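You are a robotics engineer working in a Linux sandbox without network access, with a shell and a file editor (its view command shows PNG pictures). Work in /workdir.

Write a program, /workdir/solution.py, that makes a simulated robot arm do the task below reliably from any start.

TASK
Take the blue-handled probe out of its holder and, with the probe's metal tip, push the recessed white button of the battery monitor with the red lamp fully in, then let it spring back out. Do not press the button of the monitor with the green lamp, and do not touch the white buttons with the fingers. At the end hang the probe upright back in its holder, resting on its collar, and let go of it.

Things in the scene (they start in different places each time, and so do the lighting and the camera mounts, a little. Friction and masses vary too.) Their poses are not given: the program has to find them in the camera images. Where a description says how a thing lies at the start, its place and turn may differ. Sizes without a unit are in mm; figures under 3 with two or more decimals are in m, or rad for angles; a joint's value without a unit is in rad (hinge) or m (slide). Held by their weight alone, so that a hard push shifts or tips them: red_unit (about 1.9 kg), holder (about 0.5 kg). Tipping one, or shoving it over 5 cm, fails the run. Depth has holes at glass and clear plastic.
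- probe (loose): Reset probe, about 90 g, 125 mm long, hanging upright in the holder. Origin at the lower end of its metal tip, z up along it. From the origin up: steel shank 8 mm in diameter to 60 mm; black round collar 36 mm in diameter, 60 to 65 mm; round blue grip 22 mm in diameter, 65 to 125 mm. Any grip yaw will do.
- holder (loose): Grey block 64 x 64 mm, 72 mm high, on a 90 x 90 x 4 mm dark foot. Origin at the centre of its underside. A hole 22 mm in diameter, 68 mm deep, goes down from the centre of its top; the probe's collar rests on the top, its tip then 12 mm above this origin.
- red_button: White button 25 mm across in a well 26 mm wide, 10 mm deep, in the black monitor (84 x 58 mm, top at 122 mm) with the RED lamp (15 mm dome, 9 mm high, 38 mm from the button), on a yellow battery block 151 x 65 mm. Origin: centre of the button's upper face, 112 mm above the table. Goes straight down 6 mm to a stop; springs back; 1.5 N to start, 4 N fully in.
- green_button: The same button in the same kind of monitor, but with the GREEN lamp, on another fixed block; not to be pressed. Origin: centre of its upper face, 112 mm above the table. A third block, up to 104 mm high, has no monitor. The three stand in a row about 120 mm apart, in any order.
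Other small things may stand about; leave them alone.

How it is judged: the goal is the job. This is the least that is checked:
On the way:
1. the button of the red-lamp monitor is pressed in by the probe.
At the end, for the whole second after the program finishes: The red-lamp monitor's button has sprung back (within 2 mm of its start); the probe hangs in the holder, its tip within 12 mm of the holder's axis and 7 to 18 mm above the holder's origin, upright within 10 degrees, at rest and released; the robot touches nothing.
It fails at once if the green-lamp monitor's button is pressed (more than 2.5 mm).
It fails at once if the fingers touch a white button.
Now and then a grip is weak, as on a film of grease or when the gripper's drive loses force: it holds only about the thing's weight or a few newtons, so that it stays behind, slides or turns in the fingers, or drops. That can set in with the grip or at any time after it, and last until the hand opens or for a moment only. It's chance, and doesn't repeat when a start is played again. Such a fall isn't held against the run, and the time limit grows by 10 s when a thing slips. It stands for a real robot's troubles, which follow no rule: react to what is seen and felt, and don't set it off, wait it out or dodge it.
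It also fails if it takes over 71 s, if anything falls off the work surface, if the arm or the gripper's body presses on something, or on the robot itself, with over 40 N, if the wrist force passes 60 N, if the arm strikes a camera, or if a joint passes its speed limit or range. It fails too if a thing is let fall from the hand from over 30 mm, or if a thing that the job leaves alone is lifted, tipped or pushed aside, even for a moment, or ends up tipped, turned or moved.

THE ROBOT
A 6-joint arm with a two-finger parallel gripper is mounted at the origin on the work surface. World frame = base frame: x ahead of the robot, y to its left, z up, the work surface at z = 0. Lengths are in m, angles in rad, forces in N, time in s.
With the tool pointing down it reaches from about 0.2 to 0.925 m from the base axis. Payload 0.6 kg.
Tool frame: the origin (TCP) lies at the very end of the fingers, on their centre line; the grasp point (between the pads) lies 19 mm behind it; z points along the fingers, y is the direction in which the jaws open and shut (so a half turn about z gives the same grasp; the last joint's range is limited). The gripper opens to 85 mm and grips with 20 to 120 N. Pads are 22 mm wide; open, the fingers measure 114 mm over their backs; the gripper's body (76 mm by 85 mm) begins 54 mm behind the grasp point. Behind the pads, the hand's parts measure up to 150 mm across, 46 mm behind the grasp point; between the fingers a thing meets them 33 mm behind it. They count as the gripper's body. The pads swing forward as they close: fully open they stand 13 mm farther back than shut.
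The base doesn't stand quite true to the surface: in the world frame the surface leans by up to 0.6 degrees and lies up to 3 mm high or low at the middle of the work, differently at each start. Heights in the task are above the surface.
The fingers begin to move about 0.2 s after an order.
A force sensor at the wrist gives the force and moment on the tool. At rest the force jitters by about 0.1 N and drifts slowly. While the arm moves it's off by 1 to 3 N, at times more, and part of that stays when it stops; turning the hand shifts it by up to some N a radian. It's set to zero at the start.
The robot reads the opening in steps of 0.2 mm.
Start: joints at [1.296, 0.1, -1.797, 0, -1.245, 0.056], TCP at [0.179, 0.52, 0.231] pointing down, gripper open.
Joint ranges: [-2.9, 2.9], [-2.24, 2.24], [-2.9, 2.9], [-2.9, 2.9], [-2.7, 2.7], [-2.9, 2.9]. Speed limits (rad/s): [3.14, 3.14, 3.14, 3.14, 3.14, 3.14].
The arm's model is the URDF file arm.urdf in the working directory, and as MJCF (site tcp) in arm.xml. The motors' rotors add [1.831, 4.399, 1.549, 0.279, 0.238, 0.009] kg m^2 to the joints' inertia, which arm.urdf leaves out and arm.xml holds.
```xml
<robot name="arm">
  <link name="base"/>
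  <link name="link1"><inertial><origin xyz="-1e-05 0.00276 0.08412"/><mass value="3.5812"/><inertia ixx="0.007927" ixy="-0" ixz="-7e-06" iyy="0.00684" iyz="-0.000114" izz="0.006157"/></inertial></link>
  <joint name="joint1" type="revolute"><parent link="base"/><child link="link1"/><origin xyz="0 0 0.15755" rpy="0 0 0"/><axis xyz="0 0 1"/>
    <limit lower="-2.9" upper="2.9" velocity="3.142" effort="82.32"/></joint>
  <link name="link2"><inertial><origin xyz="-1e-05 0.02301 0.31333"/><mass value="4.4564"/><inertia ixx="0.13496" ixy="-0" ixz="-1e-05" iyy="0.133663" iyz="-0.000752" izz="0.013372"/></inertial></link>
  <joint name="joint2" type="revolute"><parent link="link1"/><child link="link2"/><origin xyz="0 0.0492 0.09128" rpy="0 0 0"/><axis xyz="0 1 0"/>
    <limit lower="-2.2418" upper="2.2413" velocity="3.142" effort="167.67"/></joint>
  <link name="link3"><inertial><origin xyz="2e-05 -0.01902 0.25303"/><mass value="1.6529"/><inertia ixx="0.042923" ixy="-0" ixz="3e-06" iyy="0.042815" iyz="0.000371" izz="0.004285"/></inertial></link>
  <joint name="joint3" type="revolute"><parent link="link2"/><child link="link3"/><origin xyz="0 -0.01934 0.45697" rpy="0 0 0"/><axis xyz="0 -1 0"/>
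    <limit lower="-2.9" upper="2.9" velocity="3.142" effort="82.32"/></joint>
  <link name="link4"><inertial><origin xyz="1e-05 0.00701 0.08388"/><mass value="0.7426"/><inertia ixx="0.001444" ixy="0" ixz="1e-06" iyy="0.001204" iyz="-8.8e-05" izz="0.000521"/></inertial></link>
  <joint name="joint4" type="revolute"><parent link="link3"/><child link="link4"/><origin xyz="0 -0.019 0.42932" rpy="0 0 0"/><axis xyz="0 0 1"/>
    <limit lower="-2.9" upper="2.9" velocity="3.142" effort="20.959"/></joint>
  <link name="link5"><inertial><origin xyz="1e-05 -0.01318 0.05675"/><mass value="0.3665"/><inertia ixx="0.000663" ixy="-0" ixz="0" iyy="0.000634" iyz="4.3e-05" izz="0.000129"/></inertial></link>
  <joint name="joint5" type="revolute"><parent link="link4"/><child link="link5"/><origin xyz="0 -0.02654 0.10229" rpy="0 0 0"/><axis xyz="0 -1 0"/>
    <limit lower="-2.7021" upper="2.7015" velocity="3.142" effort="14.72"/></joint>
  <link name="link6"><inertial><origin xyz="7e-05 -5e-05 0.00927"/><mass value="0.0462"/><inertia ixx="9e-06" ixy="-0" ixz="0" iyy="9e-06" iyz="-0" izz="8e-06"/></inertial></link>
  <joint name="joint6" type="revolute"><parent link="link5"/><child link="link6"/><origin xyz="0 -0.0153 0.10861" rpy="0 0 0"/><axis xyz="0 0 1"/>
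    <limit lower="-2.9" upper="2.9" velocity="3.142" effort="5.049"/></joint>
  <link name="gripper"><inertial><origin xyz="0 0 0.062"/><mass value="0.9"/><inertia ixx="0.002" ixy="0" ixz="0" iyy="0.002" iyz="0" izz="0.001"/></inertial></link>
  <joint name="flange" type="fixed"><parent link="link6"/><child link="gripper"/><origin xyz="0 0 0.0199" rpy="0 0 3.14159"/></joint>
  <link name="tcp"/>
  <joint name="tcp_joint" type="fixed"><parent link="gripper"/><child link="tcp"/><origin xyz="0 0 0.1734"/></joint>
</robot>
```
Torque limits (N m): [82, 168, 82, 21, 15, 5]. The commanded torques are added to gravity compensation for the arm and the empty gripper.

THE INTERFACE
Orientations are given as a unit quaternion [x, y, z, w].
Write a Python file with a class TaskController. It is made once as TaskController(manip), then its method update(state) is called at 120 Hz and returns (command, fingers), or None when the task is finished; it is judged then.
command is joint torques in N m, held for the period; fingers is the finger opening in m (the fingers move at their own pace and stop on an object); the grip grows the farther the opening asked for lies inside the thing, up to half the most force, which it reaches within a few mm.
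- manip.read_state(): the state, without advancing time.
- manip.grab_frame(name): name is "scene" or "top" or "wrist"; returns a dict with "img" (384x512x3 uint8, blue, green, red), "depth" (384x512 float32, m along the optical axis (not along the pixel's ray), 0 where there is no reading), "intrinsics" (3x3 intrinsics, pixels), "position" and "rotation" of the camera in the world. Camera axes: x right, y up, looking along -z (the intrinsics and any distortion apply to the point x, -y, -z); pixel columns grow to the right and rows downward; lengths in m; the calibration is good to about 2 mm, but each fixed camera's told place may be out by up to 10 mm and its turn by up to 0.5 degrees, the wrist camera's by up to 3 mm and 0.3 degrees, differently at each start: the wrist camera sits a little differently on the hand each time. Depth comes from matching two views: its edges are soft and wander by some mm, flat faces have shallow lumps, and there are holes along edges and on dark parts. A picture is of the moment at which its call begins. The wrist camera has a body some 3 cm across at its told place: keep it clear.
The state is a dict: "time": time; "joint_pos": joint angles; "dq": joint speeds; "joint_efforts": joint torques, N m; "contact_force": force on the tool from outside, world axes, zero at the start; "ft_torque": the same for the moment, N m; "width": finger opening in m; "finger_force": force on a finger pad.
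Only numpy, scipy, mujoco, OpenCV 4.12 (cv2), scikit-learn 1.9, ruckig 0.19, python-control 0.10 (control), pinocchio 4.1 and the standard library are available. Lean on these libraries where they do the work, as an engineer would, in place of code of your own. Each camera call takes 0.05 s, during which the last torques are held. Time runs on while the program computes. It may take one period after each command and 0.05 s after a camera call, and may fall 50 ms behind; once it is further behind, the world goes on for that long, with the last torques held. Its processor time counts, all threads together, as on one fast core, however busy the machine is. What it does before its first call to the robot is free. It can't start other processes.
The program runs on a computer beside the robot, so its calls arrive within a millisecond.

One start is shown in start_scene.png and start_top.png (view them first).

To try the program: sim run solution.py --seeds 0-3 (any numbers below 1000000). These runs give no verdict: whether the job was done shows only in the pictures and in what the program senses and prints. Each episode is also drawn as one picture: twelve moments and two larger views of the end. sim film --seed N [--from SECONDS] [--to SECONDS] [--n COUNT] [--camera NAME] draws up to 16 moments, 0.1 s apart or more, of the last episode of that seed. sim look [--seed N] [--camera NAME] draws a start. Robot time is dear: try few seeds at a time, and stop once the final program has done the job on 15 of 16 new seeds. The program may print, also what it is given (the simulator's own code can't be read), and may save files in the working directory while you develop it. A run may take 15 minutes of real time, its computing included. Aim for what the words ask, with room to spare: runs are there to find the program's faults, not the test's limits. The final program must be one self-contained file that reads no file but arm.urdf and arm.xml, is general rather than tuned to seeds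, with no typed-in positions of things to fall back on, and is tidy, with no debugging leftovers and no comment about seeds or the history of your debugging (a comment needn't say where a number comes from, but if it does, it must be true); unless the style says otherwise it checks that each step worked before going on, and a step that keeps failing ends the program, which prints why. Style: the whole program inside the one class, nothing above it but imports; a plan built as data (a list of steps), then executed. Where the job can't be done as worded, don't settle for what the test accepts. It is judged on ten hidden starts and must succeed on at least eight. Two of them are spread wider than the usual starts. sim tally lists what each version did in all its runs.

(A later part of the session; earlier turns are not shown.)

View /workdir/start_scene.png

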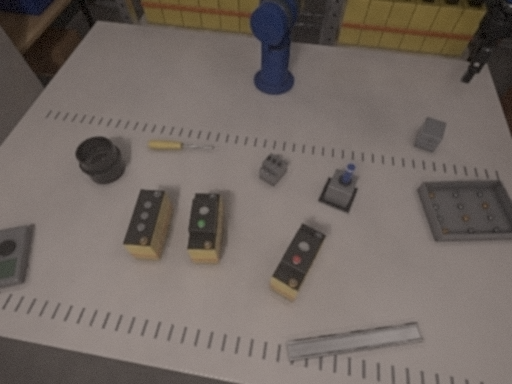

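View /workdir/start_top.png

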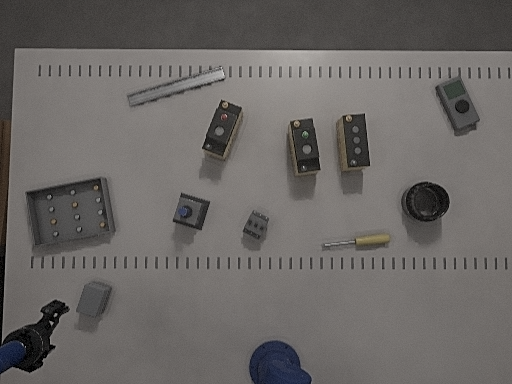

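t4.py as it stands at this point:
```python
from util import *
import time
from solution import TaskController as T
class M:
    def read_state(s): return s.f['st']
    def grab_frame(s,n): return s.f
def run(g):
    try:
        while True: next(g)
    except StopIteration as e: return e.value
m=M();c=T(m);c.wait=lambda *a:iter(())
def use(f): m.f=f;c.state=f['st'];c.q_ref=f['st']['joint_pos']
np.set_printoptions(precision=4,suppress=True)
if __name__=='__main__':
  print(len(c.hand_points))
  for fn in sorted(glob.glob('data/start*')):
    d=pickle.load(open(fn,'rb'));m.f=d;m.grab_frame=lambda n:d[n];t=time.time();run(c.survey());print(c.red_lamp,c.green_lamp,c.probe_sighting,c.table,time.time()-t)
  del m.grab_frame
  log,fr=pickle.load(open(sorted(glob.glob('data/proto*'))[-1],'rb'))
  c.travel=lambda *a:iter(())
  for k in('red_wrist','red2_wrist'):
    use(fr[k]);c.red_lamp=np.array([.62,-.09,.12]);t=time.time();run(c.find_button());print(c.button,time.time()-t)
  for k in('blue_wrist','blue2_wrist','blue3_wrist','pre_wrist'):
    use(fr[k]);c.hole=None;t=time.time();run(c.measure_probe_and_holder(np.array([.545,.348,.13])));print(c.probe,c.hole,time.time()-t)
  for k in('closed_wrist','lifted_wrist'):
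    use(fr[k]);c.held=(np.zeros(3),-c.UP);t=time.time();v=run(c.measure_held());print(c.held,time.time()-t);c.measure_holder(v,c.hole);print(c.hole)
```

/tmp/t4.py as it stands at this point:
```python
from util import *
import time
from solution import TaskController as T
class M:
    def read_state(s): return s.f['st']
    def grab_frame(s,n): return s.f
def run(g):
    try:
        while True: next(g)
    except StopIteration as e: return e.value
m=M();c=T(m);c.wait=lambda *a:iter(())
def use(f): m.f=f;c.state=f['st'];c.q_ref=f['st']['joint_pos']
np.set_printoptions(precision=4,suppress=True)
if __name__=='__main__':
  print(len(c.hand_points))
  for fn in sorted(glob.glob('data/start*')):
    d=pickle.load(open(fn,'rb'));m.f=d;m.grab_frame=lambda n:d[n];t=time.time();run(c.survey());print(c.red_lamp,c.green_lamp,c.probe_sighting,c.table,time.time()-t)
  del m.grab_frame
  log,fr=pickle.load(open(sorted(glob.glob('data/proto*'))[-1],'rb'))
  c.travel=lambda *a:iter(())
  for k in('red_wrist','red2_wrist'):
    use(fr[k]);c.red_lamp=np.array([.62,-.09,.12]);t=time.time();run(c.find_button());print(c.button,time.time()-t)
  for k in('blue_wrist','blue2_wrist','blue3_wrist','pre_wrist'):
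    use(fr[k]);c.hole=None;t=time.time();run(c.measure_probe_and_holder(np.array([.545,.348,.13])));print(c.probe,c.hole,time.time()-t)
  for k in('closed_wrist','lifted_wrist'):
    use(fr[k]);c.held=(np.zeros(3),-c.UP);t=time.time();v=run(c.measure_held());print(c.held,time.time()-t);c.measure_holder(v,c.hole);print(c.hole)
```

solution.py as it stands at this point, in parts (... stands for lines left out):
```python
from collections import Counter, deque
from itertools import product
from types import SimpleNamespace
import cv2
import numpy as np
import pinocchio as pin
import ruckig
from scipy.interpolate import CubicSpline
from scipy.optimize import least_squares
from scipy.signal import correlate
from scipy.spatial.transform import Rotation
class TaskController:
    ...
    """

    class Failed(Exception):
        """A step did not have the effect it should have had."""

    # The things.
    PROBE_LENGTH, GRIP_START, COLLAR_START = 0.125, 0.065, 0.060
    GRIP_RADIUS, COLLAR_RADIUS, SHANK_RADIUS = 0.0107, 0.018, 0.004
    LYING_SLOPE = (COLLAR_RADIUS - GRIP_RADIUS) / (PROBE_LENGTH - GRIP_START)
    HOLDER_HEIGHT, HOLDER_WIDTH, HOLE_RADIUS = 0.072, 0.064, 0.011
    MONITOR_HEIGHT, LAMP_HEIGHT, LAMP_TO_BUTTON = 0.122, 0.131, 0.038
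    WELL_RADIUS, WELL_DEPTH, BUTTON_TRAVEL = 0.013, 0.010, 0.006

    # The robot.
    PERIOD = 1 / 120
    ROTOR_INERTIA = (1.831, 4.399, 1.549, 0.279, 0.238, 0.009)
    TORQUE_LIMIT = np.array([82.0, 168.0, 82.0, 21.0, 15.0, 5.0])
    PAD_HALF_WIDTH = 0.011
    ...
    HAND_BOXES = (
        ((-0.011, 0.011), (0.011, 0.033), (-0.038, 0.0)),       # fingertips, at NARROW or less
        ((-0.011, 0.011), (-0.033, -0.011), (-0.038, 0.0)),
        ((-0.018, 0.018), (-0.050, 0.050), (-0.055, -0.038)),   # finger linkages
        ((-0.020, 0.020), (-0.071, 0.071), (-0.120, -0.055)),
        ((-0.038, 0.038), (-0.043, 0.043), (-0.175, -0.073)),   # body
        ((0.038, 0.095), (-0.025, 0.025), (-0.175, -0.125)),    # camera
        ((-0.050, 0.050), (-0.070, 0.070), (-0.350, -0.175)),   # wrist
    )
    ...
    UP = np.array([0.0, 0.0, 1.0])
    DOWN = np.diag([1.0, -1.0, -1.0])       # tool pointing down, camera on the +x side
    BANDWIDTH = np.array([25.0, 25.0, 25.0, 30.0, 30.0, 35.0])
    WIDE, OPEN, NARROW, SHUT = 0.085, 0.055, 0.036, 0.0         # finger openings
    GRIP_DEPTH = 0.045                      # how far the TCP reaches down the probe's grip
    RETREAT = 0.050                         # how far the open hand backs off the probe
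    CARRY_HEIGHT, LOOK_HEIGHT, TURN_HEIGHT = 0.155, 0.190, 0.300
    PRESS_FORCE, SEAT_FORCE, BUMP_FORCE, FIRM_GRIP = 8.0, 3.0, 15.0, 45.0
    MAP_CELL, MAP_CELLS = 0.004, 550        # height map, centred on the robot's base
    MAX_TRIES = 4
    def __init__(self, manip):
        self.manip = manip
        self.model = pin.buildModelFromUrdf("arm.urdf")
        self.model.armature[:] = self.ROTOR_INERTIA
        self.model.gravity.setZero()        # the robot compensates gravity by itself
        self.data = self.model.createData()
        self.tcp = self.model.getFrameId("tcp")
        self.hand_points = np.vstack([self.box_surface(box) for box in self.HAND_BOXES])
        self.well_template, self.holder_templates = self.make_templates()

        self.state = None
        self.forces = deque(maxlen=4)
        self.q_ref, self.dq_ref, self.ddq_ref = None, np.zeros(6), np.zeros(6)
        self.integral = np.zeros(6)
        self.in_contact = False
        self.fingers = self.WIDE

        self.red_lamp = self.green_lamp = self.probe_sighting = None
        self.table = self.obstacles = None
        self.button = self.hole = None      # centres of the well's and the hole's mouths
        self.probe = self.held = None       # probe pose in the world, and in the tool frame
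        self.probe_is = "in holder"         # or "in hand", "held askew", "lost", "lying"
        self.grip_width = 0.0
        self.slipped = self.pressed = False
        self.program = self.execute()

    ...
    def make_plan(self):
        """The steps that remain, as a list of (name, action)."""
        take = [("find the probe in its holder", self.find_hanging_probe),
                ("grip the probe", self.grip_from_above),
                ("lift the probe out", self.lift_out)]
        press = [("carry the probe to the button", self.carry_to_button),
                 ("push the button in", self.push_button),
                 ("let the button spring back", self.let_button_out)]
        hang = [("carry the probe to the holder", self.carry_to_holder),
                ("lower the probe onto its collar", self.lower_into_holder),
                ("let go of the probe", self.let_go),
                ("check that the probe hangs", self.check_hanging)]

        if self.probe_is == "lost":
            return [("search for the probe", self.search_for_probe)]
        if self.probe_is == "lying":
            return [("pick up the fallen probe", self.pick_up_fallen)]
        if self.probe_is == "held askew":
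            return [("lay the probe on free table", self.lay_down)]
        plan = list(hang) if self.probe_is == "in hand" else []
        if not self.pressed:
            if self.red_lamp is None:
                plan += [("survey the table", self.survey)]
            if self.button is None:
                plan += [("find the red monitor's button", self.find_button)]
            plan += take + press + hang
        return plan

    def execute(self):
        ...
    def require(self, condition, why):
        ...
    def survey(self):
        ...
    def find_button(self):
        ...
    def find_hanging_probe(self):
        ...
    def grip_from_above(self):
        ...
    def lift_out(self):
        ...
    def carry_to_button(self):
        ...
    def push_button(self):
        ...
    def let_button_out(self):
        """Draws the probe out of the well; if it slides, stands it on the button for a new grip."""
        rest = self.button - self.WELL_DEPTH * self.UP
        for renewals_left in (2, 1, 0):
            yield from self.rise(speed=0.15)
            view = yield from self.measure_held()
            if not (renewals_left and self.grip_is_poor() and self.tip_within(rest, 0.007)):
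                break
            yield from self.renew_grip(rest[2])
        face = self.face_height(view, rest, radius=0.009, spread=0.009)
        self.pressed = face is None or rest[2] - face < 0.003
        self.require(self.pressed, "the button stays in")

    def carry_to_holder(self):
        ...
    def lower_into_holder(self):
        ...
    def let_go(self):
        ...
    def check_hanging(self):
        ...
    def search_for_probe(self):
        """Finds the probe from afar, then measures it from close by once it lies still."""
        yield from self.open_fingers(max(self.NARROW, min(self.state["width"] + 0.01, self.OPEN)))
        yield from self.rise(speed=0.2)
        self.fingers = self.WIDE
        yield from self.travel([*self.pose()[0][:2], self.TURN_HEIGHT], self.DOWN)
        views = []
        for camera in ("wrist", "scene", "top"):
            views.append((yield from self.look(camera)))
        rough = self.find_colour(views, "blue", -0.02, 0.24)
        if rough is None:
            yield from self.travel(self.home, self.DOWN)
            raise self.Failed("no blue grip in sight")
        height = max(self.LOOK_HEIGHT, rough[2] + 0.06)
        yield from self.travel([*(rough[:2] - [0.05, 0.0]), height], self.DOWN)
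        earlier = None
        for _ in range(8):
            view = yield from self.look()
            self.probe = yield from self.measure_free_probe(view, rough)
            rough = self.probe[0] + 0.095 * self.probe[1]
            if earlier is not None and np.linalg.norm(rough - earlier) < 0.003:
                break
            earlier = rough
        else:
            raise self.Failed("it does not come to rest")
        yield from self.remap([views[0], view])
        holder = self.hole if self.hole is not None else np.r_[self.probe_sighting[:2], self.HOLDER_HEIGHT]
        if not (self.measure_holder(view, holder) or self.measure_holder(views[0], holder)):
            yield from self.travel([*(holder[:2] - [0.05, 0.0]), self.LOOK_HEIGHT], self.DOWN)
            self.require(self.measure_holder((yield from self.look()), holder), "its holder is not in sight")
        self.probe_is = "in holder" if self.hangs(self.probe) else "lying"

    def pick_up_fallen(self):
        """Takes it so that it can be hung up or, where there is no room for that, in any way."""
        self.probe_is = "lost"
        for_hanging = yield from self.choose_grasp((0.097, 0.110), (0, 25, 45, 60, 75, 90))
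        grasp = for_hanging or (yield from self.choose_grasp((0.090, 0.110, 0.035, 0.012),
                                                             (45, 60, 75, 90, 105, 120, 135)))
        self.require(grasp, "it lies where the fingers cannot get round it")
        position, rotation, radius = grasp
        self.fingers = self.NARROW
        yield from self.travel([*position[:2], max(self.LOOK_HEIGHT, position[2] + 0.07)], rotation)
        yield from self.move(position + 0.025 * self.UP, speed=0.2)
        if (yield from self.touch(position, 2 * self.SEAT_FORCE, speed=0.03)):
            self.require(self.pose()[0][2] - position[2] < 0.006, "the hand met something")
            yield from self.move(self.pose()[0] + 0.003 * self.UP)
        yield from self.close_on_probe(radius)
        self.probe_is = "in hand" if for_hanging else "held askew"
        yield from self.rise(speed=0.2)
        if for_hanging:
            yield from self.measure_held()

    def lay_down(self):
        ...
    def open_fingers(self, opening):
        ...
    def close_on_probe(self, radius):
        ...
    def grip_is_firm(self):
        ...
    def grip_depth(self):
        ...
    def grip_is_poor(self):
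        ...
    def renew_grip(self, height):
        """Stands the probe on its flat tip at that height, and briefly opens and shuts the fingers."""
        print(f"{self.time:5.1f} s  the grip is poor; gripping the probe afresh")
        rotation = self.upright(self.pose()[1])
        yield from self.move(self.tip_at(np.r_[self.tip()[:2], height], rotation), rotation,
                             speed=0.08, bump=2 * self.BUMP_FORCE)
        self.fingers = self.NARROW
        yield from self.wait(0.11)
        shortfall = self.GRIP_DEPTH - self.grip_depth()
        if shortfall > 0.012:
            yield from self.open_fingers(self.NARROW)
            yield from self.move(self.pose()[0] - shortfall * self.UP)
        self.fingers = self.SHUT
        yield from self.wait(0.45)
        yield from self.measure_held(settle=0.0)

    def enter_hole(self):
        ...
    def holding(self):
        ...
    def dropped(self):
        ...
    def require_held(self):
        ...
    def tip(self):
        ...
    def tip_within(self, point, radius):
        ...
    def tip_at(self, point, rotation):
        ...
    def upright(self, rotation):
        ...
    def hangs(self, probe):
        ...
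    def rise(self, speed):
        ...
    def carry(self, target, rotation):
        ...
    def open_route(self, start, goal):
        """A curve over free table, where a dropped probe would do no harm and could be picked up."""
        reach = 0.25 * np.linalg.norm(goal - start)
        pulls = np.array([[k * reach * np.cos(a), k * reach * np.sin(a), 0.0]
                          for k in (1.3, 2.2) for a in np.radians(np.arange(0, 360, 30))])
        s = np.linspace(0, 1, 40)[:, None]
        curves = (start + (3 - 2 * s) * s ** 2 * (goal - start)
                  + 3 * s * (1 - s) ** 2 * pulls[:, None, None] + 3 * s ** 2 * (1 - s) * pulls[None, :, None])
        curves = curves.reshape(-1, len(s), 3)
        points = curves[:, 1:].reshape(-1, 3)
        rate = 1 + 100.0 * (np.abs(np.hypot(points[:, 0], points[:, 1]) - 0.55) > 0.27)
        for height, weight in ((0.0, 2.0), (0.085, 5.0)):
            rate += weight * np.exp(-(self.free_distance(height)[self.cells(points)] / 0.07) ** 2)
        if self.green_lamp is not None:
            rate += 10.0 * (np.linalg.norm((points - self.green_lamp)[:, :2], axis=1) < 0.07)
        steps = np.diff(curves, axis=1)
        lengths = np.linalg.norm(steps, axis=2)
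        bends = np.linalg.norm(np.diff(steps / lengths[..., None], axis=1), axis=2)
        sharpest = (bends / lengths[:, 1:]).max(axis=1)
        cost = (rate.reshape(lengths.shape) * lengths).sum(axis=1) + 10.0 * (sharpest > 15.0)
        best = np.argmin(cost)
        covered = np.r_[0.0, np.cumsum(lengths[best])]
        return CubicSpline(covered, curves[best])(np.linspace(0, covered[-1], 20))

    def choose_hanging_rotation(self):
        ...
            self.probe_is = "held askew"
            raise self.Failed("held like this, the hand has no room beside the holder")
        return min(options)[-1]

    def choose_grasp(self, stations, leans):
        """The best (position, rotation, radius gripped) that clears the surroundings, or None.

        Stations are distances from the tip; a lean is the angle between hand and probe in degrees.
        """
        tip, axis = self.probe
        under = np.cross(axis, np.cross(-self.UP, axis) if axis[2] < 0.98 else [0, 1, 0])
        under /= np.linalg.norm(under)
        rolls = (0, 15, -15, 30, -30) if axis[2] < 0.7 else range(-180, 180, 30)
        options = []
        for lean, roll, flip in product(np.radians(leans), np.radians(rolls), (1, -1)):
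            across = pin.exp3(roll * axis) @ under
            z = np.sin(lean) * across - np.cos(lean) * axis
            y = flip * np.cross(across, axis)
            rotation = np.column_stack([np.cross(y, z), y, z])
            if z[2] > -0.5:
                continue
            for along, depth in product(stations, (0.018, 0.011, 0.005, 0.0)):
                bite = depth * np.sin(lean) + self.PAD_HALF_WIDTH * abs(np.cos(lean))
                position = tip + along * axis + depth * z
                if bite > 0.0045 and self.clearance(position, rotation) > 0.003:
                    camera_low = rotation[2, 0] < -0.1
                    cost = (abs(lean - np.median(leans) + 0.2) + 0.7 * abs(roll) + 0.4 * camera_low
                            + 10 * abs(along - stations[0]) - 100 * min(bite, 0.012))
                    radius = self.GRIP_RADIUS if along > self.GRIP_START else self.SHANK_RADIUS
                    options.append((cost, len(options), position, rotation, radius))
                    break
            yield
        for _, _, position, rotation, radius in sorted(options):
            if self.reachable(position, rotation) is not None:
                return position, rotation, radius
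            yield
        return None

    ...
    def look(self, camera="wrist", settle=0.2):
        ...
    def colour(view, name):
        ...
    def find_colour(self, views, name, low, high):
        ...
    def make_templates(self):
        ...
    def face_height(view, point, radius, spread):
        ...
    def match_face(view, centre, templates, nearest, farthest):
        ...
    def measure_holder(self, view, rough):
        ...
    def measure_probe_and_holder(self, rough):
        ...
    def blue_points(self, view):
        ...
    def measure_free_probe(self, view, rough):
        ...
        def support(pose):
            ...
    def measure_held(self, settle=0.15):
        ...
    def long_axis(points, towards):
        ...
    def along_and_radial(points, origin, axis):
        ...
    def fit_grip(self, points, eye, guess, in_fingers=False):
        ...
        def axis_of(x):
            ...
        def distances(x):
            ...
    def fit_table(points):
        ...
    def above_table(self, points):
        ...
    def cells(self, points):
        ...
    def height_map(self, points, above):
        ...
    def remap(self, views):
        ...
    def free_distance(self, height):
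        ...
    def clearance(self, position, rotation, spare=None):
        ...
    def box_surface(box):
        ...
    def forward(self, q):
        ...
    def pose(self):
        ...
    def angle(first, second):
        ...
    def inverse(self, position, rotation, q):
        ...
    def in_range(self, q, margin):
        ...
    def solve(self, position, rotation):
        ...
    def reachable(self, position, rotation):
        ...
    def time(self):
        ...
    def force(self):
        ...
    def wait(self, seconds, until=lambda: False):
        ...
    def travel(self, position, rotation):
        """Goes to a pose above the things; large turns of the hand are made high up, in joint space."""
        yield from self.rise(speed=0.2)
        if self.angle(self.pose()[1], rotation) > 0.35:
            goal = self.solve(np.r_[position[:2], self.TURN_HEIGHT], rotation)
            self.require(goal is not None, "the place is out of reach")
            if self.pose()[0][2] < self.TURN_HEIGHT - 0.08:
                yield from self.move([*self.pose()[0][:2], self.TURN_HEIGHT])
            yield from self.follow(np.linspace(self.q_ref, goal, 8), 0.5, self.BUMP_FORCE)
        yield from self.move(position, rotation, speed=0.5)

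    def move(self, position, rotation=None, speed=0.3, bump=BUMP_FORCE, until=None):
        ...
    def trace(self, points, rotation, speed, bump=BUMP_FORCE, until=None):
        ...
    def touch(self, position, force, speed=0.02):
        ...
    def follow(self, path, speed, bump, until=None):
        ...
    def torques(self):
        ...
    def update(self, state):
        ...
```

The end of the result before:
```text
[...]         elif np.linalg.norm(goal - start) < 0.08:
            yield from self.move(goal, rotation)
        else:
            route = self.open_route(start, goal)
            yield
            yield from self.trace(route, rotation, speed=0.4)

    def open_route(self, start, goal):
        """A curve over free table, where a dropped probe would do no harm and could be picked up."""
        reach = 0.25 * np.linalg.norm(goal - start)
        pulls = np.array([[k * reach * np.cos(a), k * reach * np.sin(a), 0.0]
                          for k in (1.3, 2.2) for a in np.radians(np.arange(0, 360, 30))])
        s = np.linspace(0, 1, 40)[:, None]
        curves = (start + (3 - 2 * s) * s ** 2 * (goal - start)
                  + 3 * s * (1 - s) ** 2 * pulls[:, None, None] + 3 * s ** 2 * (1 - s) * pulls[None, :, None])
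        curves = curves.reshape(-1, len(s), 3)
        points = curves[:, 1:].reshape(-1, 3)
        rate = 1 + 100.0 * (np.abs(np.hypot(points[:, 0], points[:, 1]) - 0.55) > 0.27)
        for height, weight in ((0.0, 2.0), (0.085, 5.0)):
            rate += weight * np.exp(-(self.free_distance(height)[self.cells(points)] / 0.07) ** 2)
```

```bash
cd /workdir; cat > t12.py <<'E'
from t4 import *
np.set_printoptions(precision=0,suppress=True)
for fn in sorted(glob.glob('data/run*')):
    log,fr=pickle.load(open(fn,'rb'));o=''
    for f in fr[:2]:
        use(f);v=run(c.look());sc=c.colour(v,'red');n,lab,st,_=cv2.connectedComponentsWithStats(np.uint8(sc>.045));r=[]
        for l in range(1,n):
            if st[l,4]<5: continue
            m_=lab==l;P=v.points[m_];p=np.median(P,0)
            if .15<np.hypot(*p[:2])<1 and p[2]>0.02: r.append((round(float(sc[m_].max()*min(30,st[l,4])),1),int(p[2]*1e3),int(P[:,2].max()*1e3)))
        o+=f"{f['name']} {sorted(r)[::-1][:3]}  "
    for f in fr:
        if f['step'].startswith('find the red'): use(f);c.travel=lambda *a:iter(());vs=run(c.look());c.red_lamp=c.find_colour([vs],'red',.11,.15);run(c.find_button())
        if f['step'].startswith('let the b'):
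            use(f);v=run(c.look());rest=c.button-.01*c.UP;h=c.face_height(v,rest,.009,.009);o+=' face '+str(h and round((h-rest[2])*1e3,1))
    print(o)
E
python t12.py
```

```text
scene [(4.1, 137, 142)]  top [(5.1, 137, 143)]   face 0.2
scene [(4.8, 119, 126)]  top [(4.1, 118, 122)]   face -0.2
scene [(4.3, 115, 120)]  top [(4.3, 125, 130)]  
scene [(4.1, 131, 137), (1.6, 348, 366)]  top [(4.0, 120, 126)]  
scene [(5.2, 117, 124), (0.4, 317, 324)]  top [(4.5, 125, 131)]   face -0.3
scene [(4.1, 131, 137), (1.6, 348, 366)]  top [(4.0, 120, 126)]   face 0.5
scene [(4.8, 121, 127)]  top [(4.3, 118, 127)]  
scene [(4.3, 123, 129)]  top [(4.0, 119, 124)]   face -0.2
scene [(3.7, 130, 135)]  top [(3.6, 122, 128)]   face -0.1
scene [(4.6, 124, 128)]  top [(4.3, 126, 133)]   face -0.2
scene [(4.0, 122, 128)]  top [(3.3, 129, 136)]   face -0.1
scene [(4.3, 130, 135)]  top [(4.4, 132, 138)]   face -0.3
scene [(4.8, 113, 119)]  top [(3.2, 115, 118)]   face 0.2
scene [(4.8, 121, 127)]  top [(4.3, 118, 127)]   face 0.0
scene [(4.8, 132, 136)]  top [(3.2, 134, 137)]   face -0.2
scene [(5.3, 124, 131)]  top [(4.3, 133, 140)]   face 0.1
scene [(1.9, 125, 128), (0.8, 314, 331)]  top [(3.8, 131, 135)]   face 0.3
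scene [(5.3, 124, 131)]  top [(4.3, 133, 140)]   face 0.4
scene [(1.9, 125, 128), (0.8, 314, 331)]  top [(3.8, 131, 135)]   face 0.3 face -0.1 face -0.1
scene [(5.3, 124, 131)]  top [(4.3, 133, 140)]   face 0.2
```

```bash
cd /workdir; python - <<'E'
s=open('solution.py').read()
def rep(a,b):
    global s
    assert s.count(a)==1,(s.count(a),a)
    s=s.replace(a,b)
rep("0.0107, 0.018, 0.004\n","0.0107, 0.018, 0.004    # the grip is faceted\n")
rep("        self.state = None\n","        self.state = self.home = None\n")
rep('''        self.pressed = face is None or rest[2] - face < 0.003
        self.require(self.pressed, "the button stays in")
''','''        self.require(face is not None, "the button is hidden from the camera")
        self.require(rest[2] - face < 0.002, "the button stays in")
''')
rep("[*(holder[:2] - [0.05, 0.0]), self.LOOK_HEIGHT]","[*(holder[:2] - [0.05, 0.0]), height]")
rep("self.TURN_HEIGHT - 0.08","self.TURN_HEIGHT - 0.03")
rep("(45, 60, 75, 90, 105, 120, 135)","(90, 75, 105, 60, 120, 45, 135)")
rep('''        Stations are distances from the tip; a lean is the angle between hand and probe in degrees.
''','''        Stations are distances from the tip; a lean is the angle between hand and probe in degrees.
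        The first of each is preferred.
''')
rep('''                    cost = (abs(lean - np.median(leans) + 0.2) + 0.7 * abs(roll) + 0.4 * camera_low
                            + 10 * abs(along - stations[0]) - 100 * min(bite, 0.012))''','''                    cost = (0.8 * abs(lean - np.radians(leans[0])) + 10 * abs(along - stations[0])
                            + 0.7 * abs(roll) + 0.1 * self.angle(self.DOWN, rotation)
                            + 0.4 * camera_low - 100 * min(bite, 0.011))''')
rep('''        self.fingers = self.NARROW
        yield from self.wait(0.11)
''','''        yield from self.measure_held(settle=0.05)
        if self.probe[1][2] < np.cos(0.07):
            return      # it leans, and would topple if let go
        self.fingers = self.NARROW
        yield from self.wait(0.11)
''')
rep('''        reach = 0.25 * np.linalg.norm(goal - start)
        pulls = np.array([[k * reach * np.cos(a), k * reach * np.sin(a), 0.0]
                          for k in (1.3, 2.2) for a in np.radians(np.arange(0, 360, 30))])
        s = np.linspace(0, 1, 40)[:, None]
''','''        pulls = np.array([share * pin.exp3(turn * self.UP) @ ((goal - start) * [1, 1, 0])
                          for share in (0.33, 0.55) for turn in np.radians(np.arange(0, 360, 30))])
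        s = np.linspace(0, 1, 40)[:, None]      # cubic Bezier curves, one for each pair of pulls
''')
rep('''            if self.clearance(position + 0.02 * self.UP, rotation) > 0.01 \\
                    and self.reachable(position, rotation) is not None:''','''            if (self.clearance(position + 0.02 * self.UP, rotation) > 0.01
                    and self.reachable(position, rotation) is not None):''')
rep("rough = self.probe[0] + 0.095 * self.probe[1]","rough = self.probe[0] + (self.GRIP_START + self.PROBE_LENGTH) / 2 * self.probe[1]")
open('solution.py','w').write(s)
E
cat > inj4.py <<'E'
_Dev=TaskController
class TaskController(_Dev):
    loose=0
    def update(s,st):
        r=super().update(st)
        if r is None: return r
        if s.loose==0 and s.step.startswith('let the b'): s.loose=st['time']
        if s.loose>0 and st['time']<s.loose+0.9: return r[0],0.024
        return r
    def rise(s,speed):
        if s.step.startswith('let the b') and s.time<s.loose+0.1 or s.loose==0 and s.step.startswith('let the b'):
            yield from s.move(s.pose()[0]+0.08*s.UP,speed=0.1,bump=30)
        yield from super().rise(speed)
E
python mkdev.py inj4.py; sim run dev.py --seeds 9 | cut -c1-190 | grep -v match; . inj.sh; inj "carry the probe to the button" 0.15 16 | cut -c1-190 | grep -v match
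```

```text
seed 9: ran (25.34 s, 0.08 s of it while the program computed)
  peaks (forces smoothed over 0.04 s; joint_speed as a share of its limit): {'wrist_N': 9.12, 'joint_speed': 0.36}
  printed:
      [ 0.13] survey the table: F=[ 0. -0. -0.] held=None tip=None hole=None btn=None
      [ 3.53] find the red monitor's button: F=[-1.4 -1.1 -0.5] held=None tip=None hole=None btn=[471.7, -26.3, 124.4]
      [ 4.75] find the probe in its holder: F=[-1.6 -1.2 -0.1] held=None tip=[443.2, 196.4, 13.6] hole=[443.9, 197.5, 73.7] btn=[471.7, -26.3, 124.4]
      [ 6.60] grip the probe: F=[-1.6 -0.5  3.7] held=[[-1.2, 1.1, 79.8], [4.0, -0.0, -1000.0]] tip=[441.8, 197.1, 13.9] hole=[443.9, 197.5, 73.7] btn=[471.7, -26.3, 124.4]
      [ 7.78] lift the probe out: F=[-1.5 -1.3 -1. ] held=[[-1.0, 1.0, 79.9], [2.9, 0.0, -1000.0]] tip=[441.8, 197.1, 154.9] hole=[443.9, 197.5, 73.7] btn=[471.7, -26.3, 124.4]
      [ 8.97] carry the probe to the button: F=[-1.3 -1.1 -1.2] held=[[-0.1, 1.0, 85.6], [-6.4, -0.0, -1000.0]] tip=[472.7, -26.4, 149.2] hole=[443.9, 197.5, 73.7] btn=[471.7, -26.3, 124.4]
     10.4 s  pushed: tip -0.2 mm from the button's stop, hard contact
      [10.36] push the button in: F=[-2.9 -2.2  8.8] held=[[-0.6, 1.3, 85.5], [-0.9, -0.0, -1000.0]] tip=[471.6, -26.5, 108.2] hole=[443.9, 197.5, 73.7] btn=[471.7, -26.3, 124.4]
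     11.6 s  could not let the button spring back: the probe has slipped out of the fingers
      [14.29] search for the probe: F=[-1.5 -1.4 -0.4] held=[[-0.6, 1.3, 85.5], [-0.9, -0.0, -1000.0]] tip=[474.0, -25.4, 114.4] hole=[444.4, 195.0, 72.7] btn=[471.7, -26.3, 124.4]
      [18.11] pick up the fallen probe: F=[-1.7 -1.3 -1.1] held=[[-3.0, 1.1, 79.2], [32.5, -0.0, -999.5]] tip=[471.0, -26.4, 154.8] hole=[444.4, 195.0, 72.7] btn=[471.7, -26.3, 124.4]
      [19.30] carry the probe to the holder: F=[-1.5 -1.6 -1. ] held=[[-3.1, 1.4, 79.2], [33.4, -0.0, -999.4]] tip=[444.3, 194.8, 155.0] hole=[445.9, 196.5, 73.2] btn=[471.7, -26.3, 124.4]
      [21.88] lower the probe onto its collar: F=[-2.3 -0.8  3. ] held=[[-3.4, 0.9, 79.2], [36.5, -0.0, -999.3]] tip=[445.9, 197.1, 13.7] hole=[445.9, 196.5, 73.2] btn=[471.7, -26.3, 124.4]
      [22.86] let go of the probe: F=[-1.7 -1.5 -0. ] held=[[-3.4, 0.9, 79.2], [36.5, -0.0, -999.3]] tip=[445.9, 197.1, 13.7] hole=[445.9, 196.5, 73.2] btn=[471.7, -26.3, 124.4]
      [23.96] check that the probe hangs: F=[-1.6 -1.5 -0.3] held=[[-3.4, 0.9, 79.2], [36.5, -0.0, -999.3]] tip=[445.6, 197.2, 13.6] hole=[444.3, 197.7, 73.7] btn=[471.7, -26.3, 124.4]
     24.0 s  done: the button was pressed and the probe hangs in its holder
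    data/run_1799221436.251.pkl
seed 9 drawn, picture: /workdir/pics/film_28_9.png
1 run
seed 16: ran (61.08 s, 0.16 s of it while the program computed)
  peaks (forces smoothed over 0.04 s; joint_speed as a share of its limit): {'wrist_N': 8.8, 'joint_speed': 0.61}
  printed:
      [ 0.13] survey the table: F=[-0.  0. -0.] held=None tip=None hole=None btn=None
      [ 3.66] find the red monitor's button: F=[-1.9  1.2 -0. ] held=None tip=None hole=None btn=[665.9, 26.0, 127.0]
      [ 4.94] find the probe in its holder: F=[-2.   0.8 -0.1] held=None tip=[478.1, 198.9, 16.5] hole=[480.2, 200.1, 76.4] btn=[665.9, 26.0, 127.0]
      [ 6.80] grip the probe: F=[-1.9  1.4  4. ] held=[[0.9, -0.7, 79.4], [-3.1, 0.0, -1000.0]] tip=[479.0, 199.7, 17.2] hole=[480.2, 200.1, 76.4] btn=[665.9, 26.0, 127.0]
      [ 7.97] lift the probe out: F=[-1.8  1.  -1.1] held=[[0.6, -0.6, 79.5], [-0.1, 0.0, -1000.0]] tip=[478.5, 199.4, 154.9] hole=[480.2, 200.1, 76.4] btn=[665.9, 26.0, 127.0]
      8.8 s  could not carry the probe to the button: the probe has slipped out of the fingers
      [11.97] search for the probe: F=[-1.7  1.2 -0. ] held=[[0.6, -0.6, 79.5], [-0.1, 0.0, -1000.0]] tip=[687.5, 148.5, 28.8] hole=[481.7, 200.1, 75.6] btn=[665.9, 26.0, 127.0]
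      [19.39] pick up the fallen probe: F=[ 1.5  2.1 -1.2] held=[[93.5, -0.6, -6.1], [-1000.0, 0.0, 0.6]] tip=[690.8, 147.1, 171.8] hole=[481.7, 200.1, 75.6] btn=[665.9, 26.0, 127.0]
     19.5 s  could not carry the probe to the holder: held like this, the hand has no room beside the holder
      [22.69] lay the probe on free table: F=[ 1.5  1.9 -0.3] held=[[93.5, -0.6, -6.1], [-1000.0, 0.0, 0.6]] tip=[690.8, 147.1, 171.8] hole=[481.7, 200.1, 75.6] btn=[665.9, 26.0, 127.0]
      [28.93] search for the probe: F=[-2.   1.2  0.2] held=[[93.5, -0.6, -6.1], [-1000.0, 0.0, 0.6]] tip=[600.1, 239.6, 28.7] hole=[482.7, 200.1, 76.3] btn=[665.9, 26.0, 127.0]
      [36.37] pick up the fallen probe: F=[ 1.2  2.1 -1.5] held=[[87.2, -0.6, 18.0], [-966.2, 0.0, -257.9]] tip=[606.5, 237.1, 170.4] hole=[482.7, 200.1, 76.3] btn=[665.9, 26.0, 127.0]
      [39.52] carry the probe to the holder: F=[1.  2.3 1.5] held=[[87.8, -0.6, 17.9], [-966.4, 0.0, -256.9]] tip=[482.5, 200.3, 154.4] hole=[482.7, 200.1, 76.3] btn=[665.9, 26.0, 127.0]
      [42.03] lower the probe onto its collar: F=[1.3 2.  2.9] held=[[86.8, -0.5, 17.8], [-965.7, 0.0, -259.5]] tip=[483.4, 200.2, 19.0] hole=[482.7, 200.1, 76.3] btn=[665.9, 26.0, 127.0]
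      [43.02] let go of the probe: F=[1.2 1.8 2.2] held=[[86.8, -0.5, 17.8], [-965.7, 0.0, -259.5]] tip=[483.4, 200.2, 19.0] hole=[482.7, 200.1, 76.3] btn=[665.9, 26.0, 127.0]
      [46.53] check that the probe hangs: F=[-2.2  1.1  0.2] held=[[86.8, -0.5, 17.8], [-965.7, 0.0, -259.5]] tip=[482.1, 198.4, 16.6] hole=[480.6, 200.2, 76.4] btn=[665.9, 26.0, 127.0]
      [47.01] find the probe in its holder: F=[-1.9  1.5  0.3] held=[[86.8, -0.5, 17.8], [-965.7, 0.0, -259.5]] tip=[482.2, 198.2, 16.6] hole=[480.6, 200.0, 76.4] btn=[665.9, 26.0, 127.0]
      [48.88] grip the probe: F=[-1.9  1.5  4.2] held=[[0.5, -0.8, 79.5], [0.2, 0.0, -1000.0]] tip=[483.1, 200.0, 17.1] hole=[480.6, 200.0, 76.4] btn=[665.9, 26.0, 127.0]
      [50.04] lift the probe out: F=[-2.2  1.4 -1.1] held=[[0.8, -0.8, 79.6], [-3.2, 0.0, -1000.0]] tip=[483.1, 200.1, 154.9] hole=[480.6, 200.0, 76.4] btn=[665.9, 26.0, 127.0]
      [51.48] carry the probe to the button: F=[-2.   1.3 -0.8] held=[[0.1, -0.7, 79.6], [3.4, 0.0, -1000.0]] tip=[665.2, 25.8, 155.0] hole=[480.6, 200.0, 76.4] btn=[665.9, 26.0, 127.0]
     52.9 s  pushed: tip +0.2 mm from the button's stop, hard contact
      [52.88] push the button in: F=[-3.5  1.3  9. ] held=[[0.0, -0.7, 79.5], [4.6, 0.0, -1000.0]] tip=[666.3, 25.9, 111.3] hole=[480.6, 200.0, 76.4] btn=[665.9, 26.0, 127.0]
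      [53.61] let the button spring back: F=[-2.   1.2 -0.7] held=[[0.4, -0.8, 79.6], [1.0, 0.0, -1000.0]] tip=[666.2, 26.0, 154.0] hole=[480.6, 200.0, 76.4] btn=[665.9, 26.0, 127.0]
      [55.05] carry the probe to the holder: F=[-2.1  1.2 -0.9] held=[[0.3, -0.8, 79.5], [3.0, 0.0, -1000.0]] tip=[480.4, 200.1, 155.0] hole=[480.6, 199.5, 76.0] btn=[665.9, 26.0, 127.0]
      [57.58] lower the probe onto its collar: F=[-2.6  1.3  3.4] held=[[0.2, -0.7, 79.6], [2.5, 0.0, -1000.0]] tip=[480.8, 199.3, 17.1] hole=[480.6, 199.5, 76.0] btn=[665.9, 26.0, 127.0]
      [58.55] let go of the probe: F=[-2.3  1.1 -0.1] held=[[0.2, -0.7, 79.6], [2.5, 0.0, -1000.0]] tip=[480.8, 199.3, 17.1] hole=[480.6, 199.5, 76.0] btn=[665.9, 26.0, 127.0]
      [59.62] check that the probe hangs: F=[-2.   1.1 -0.2] held=[[0.2, -0.7, 79.6], [2.5, 0.0, -1000.0]] tip=[481.7, 197.3, 16.5] hole=[480.5, 200.2, 76.4] btn=[665.9, 26.0, 127.0]
     59.6 s  done: the button was pressed and the probe hangs in its holder
    data/run_1799221508.907.pkl
seed 16 drawn, picture: /workdir/pics/film_29_16.png
1 run
```

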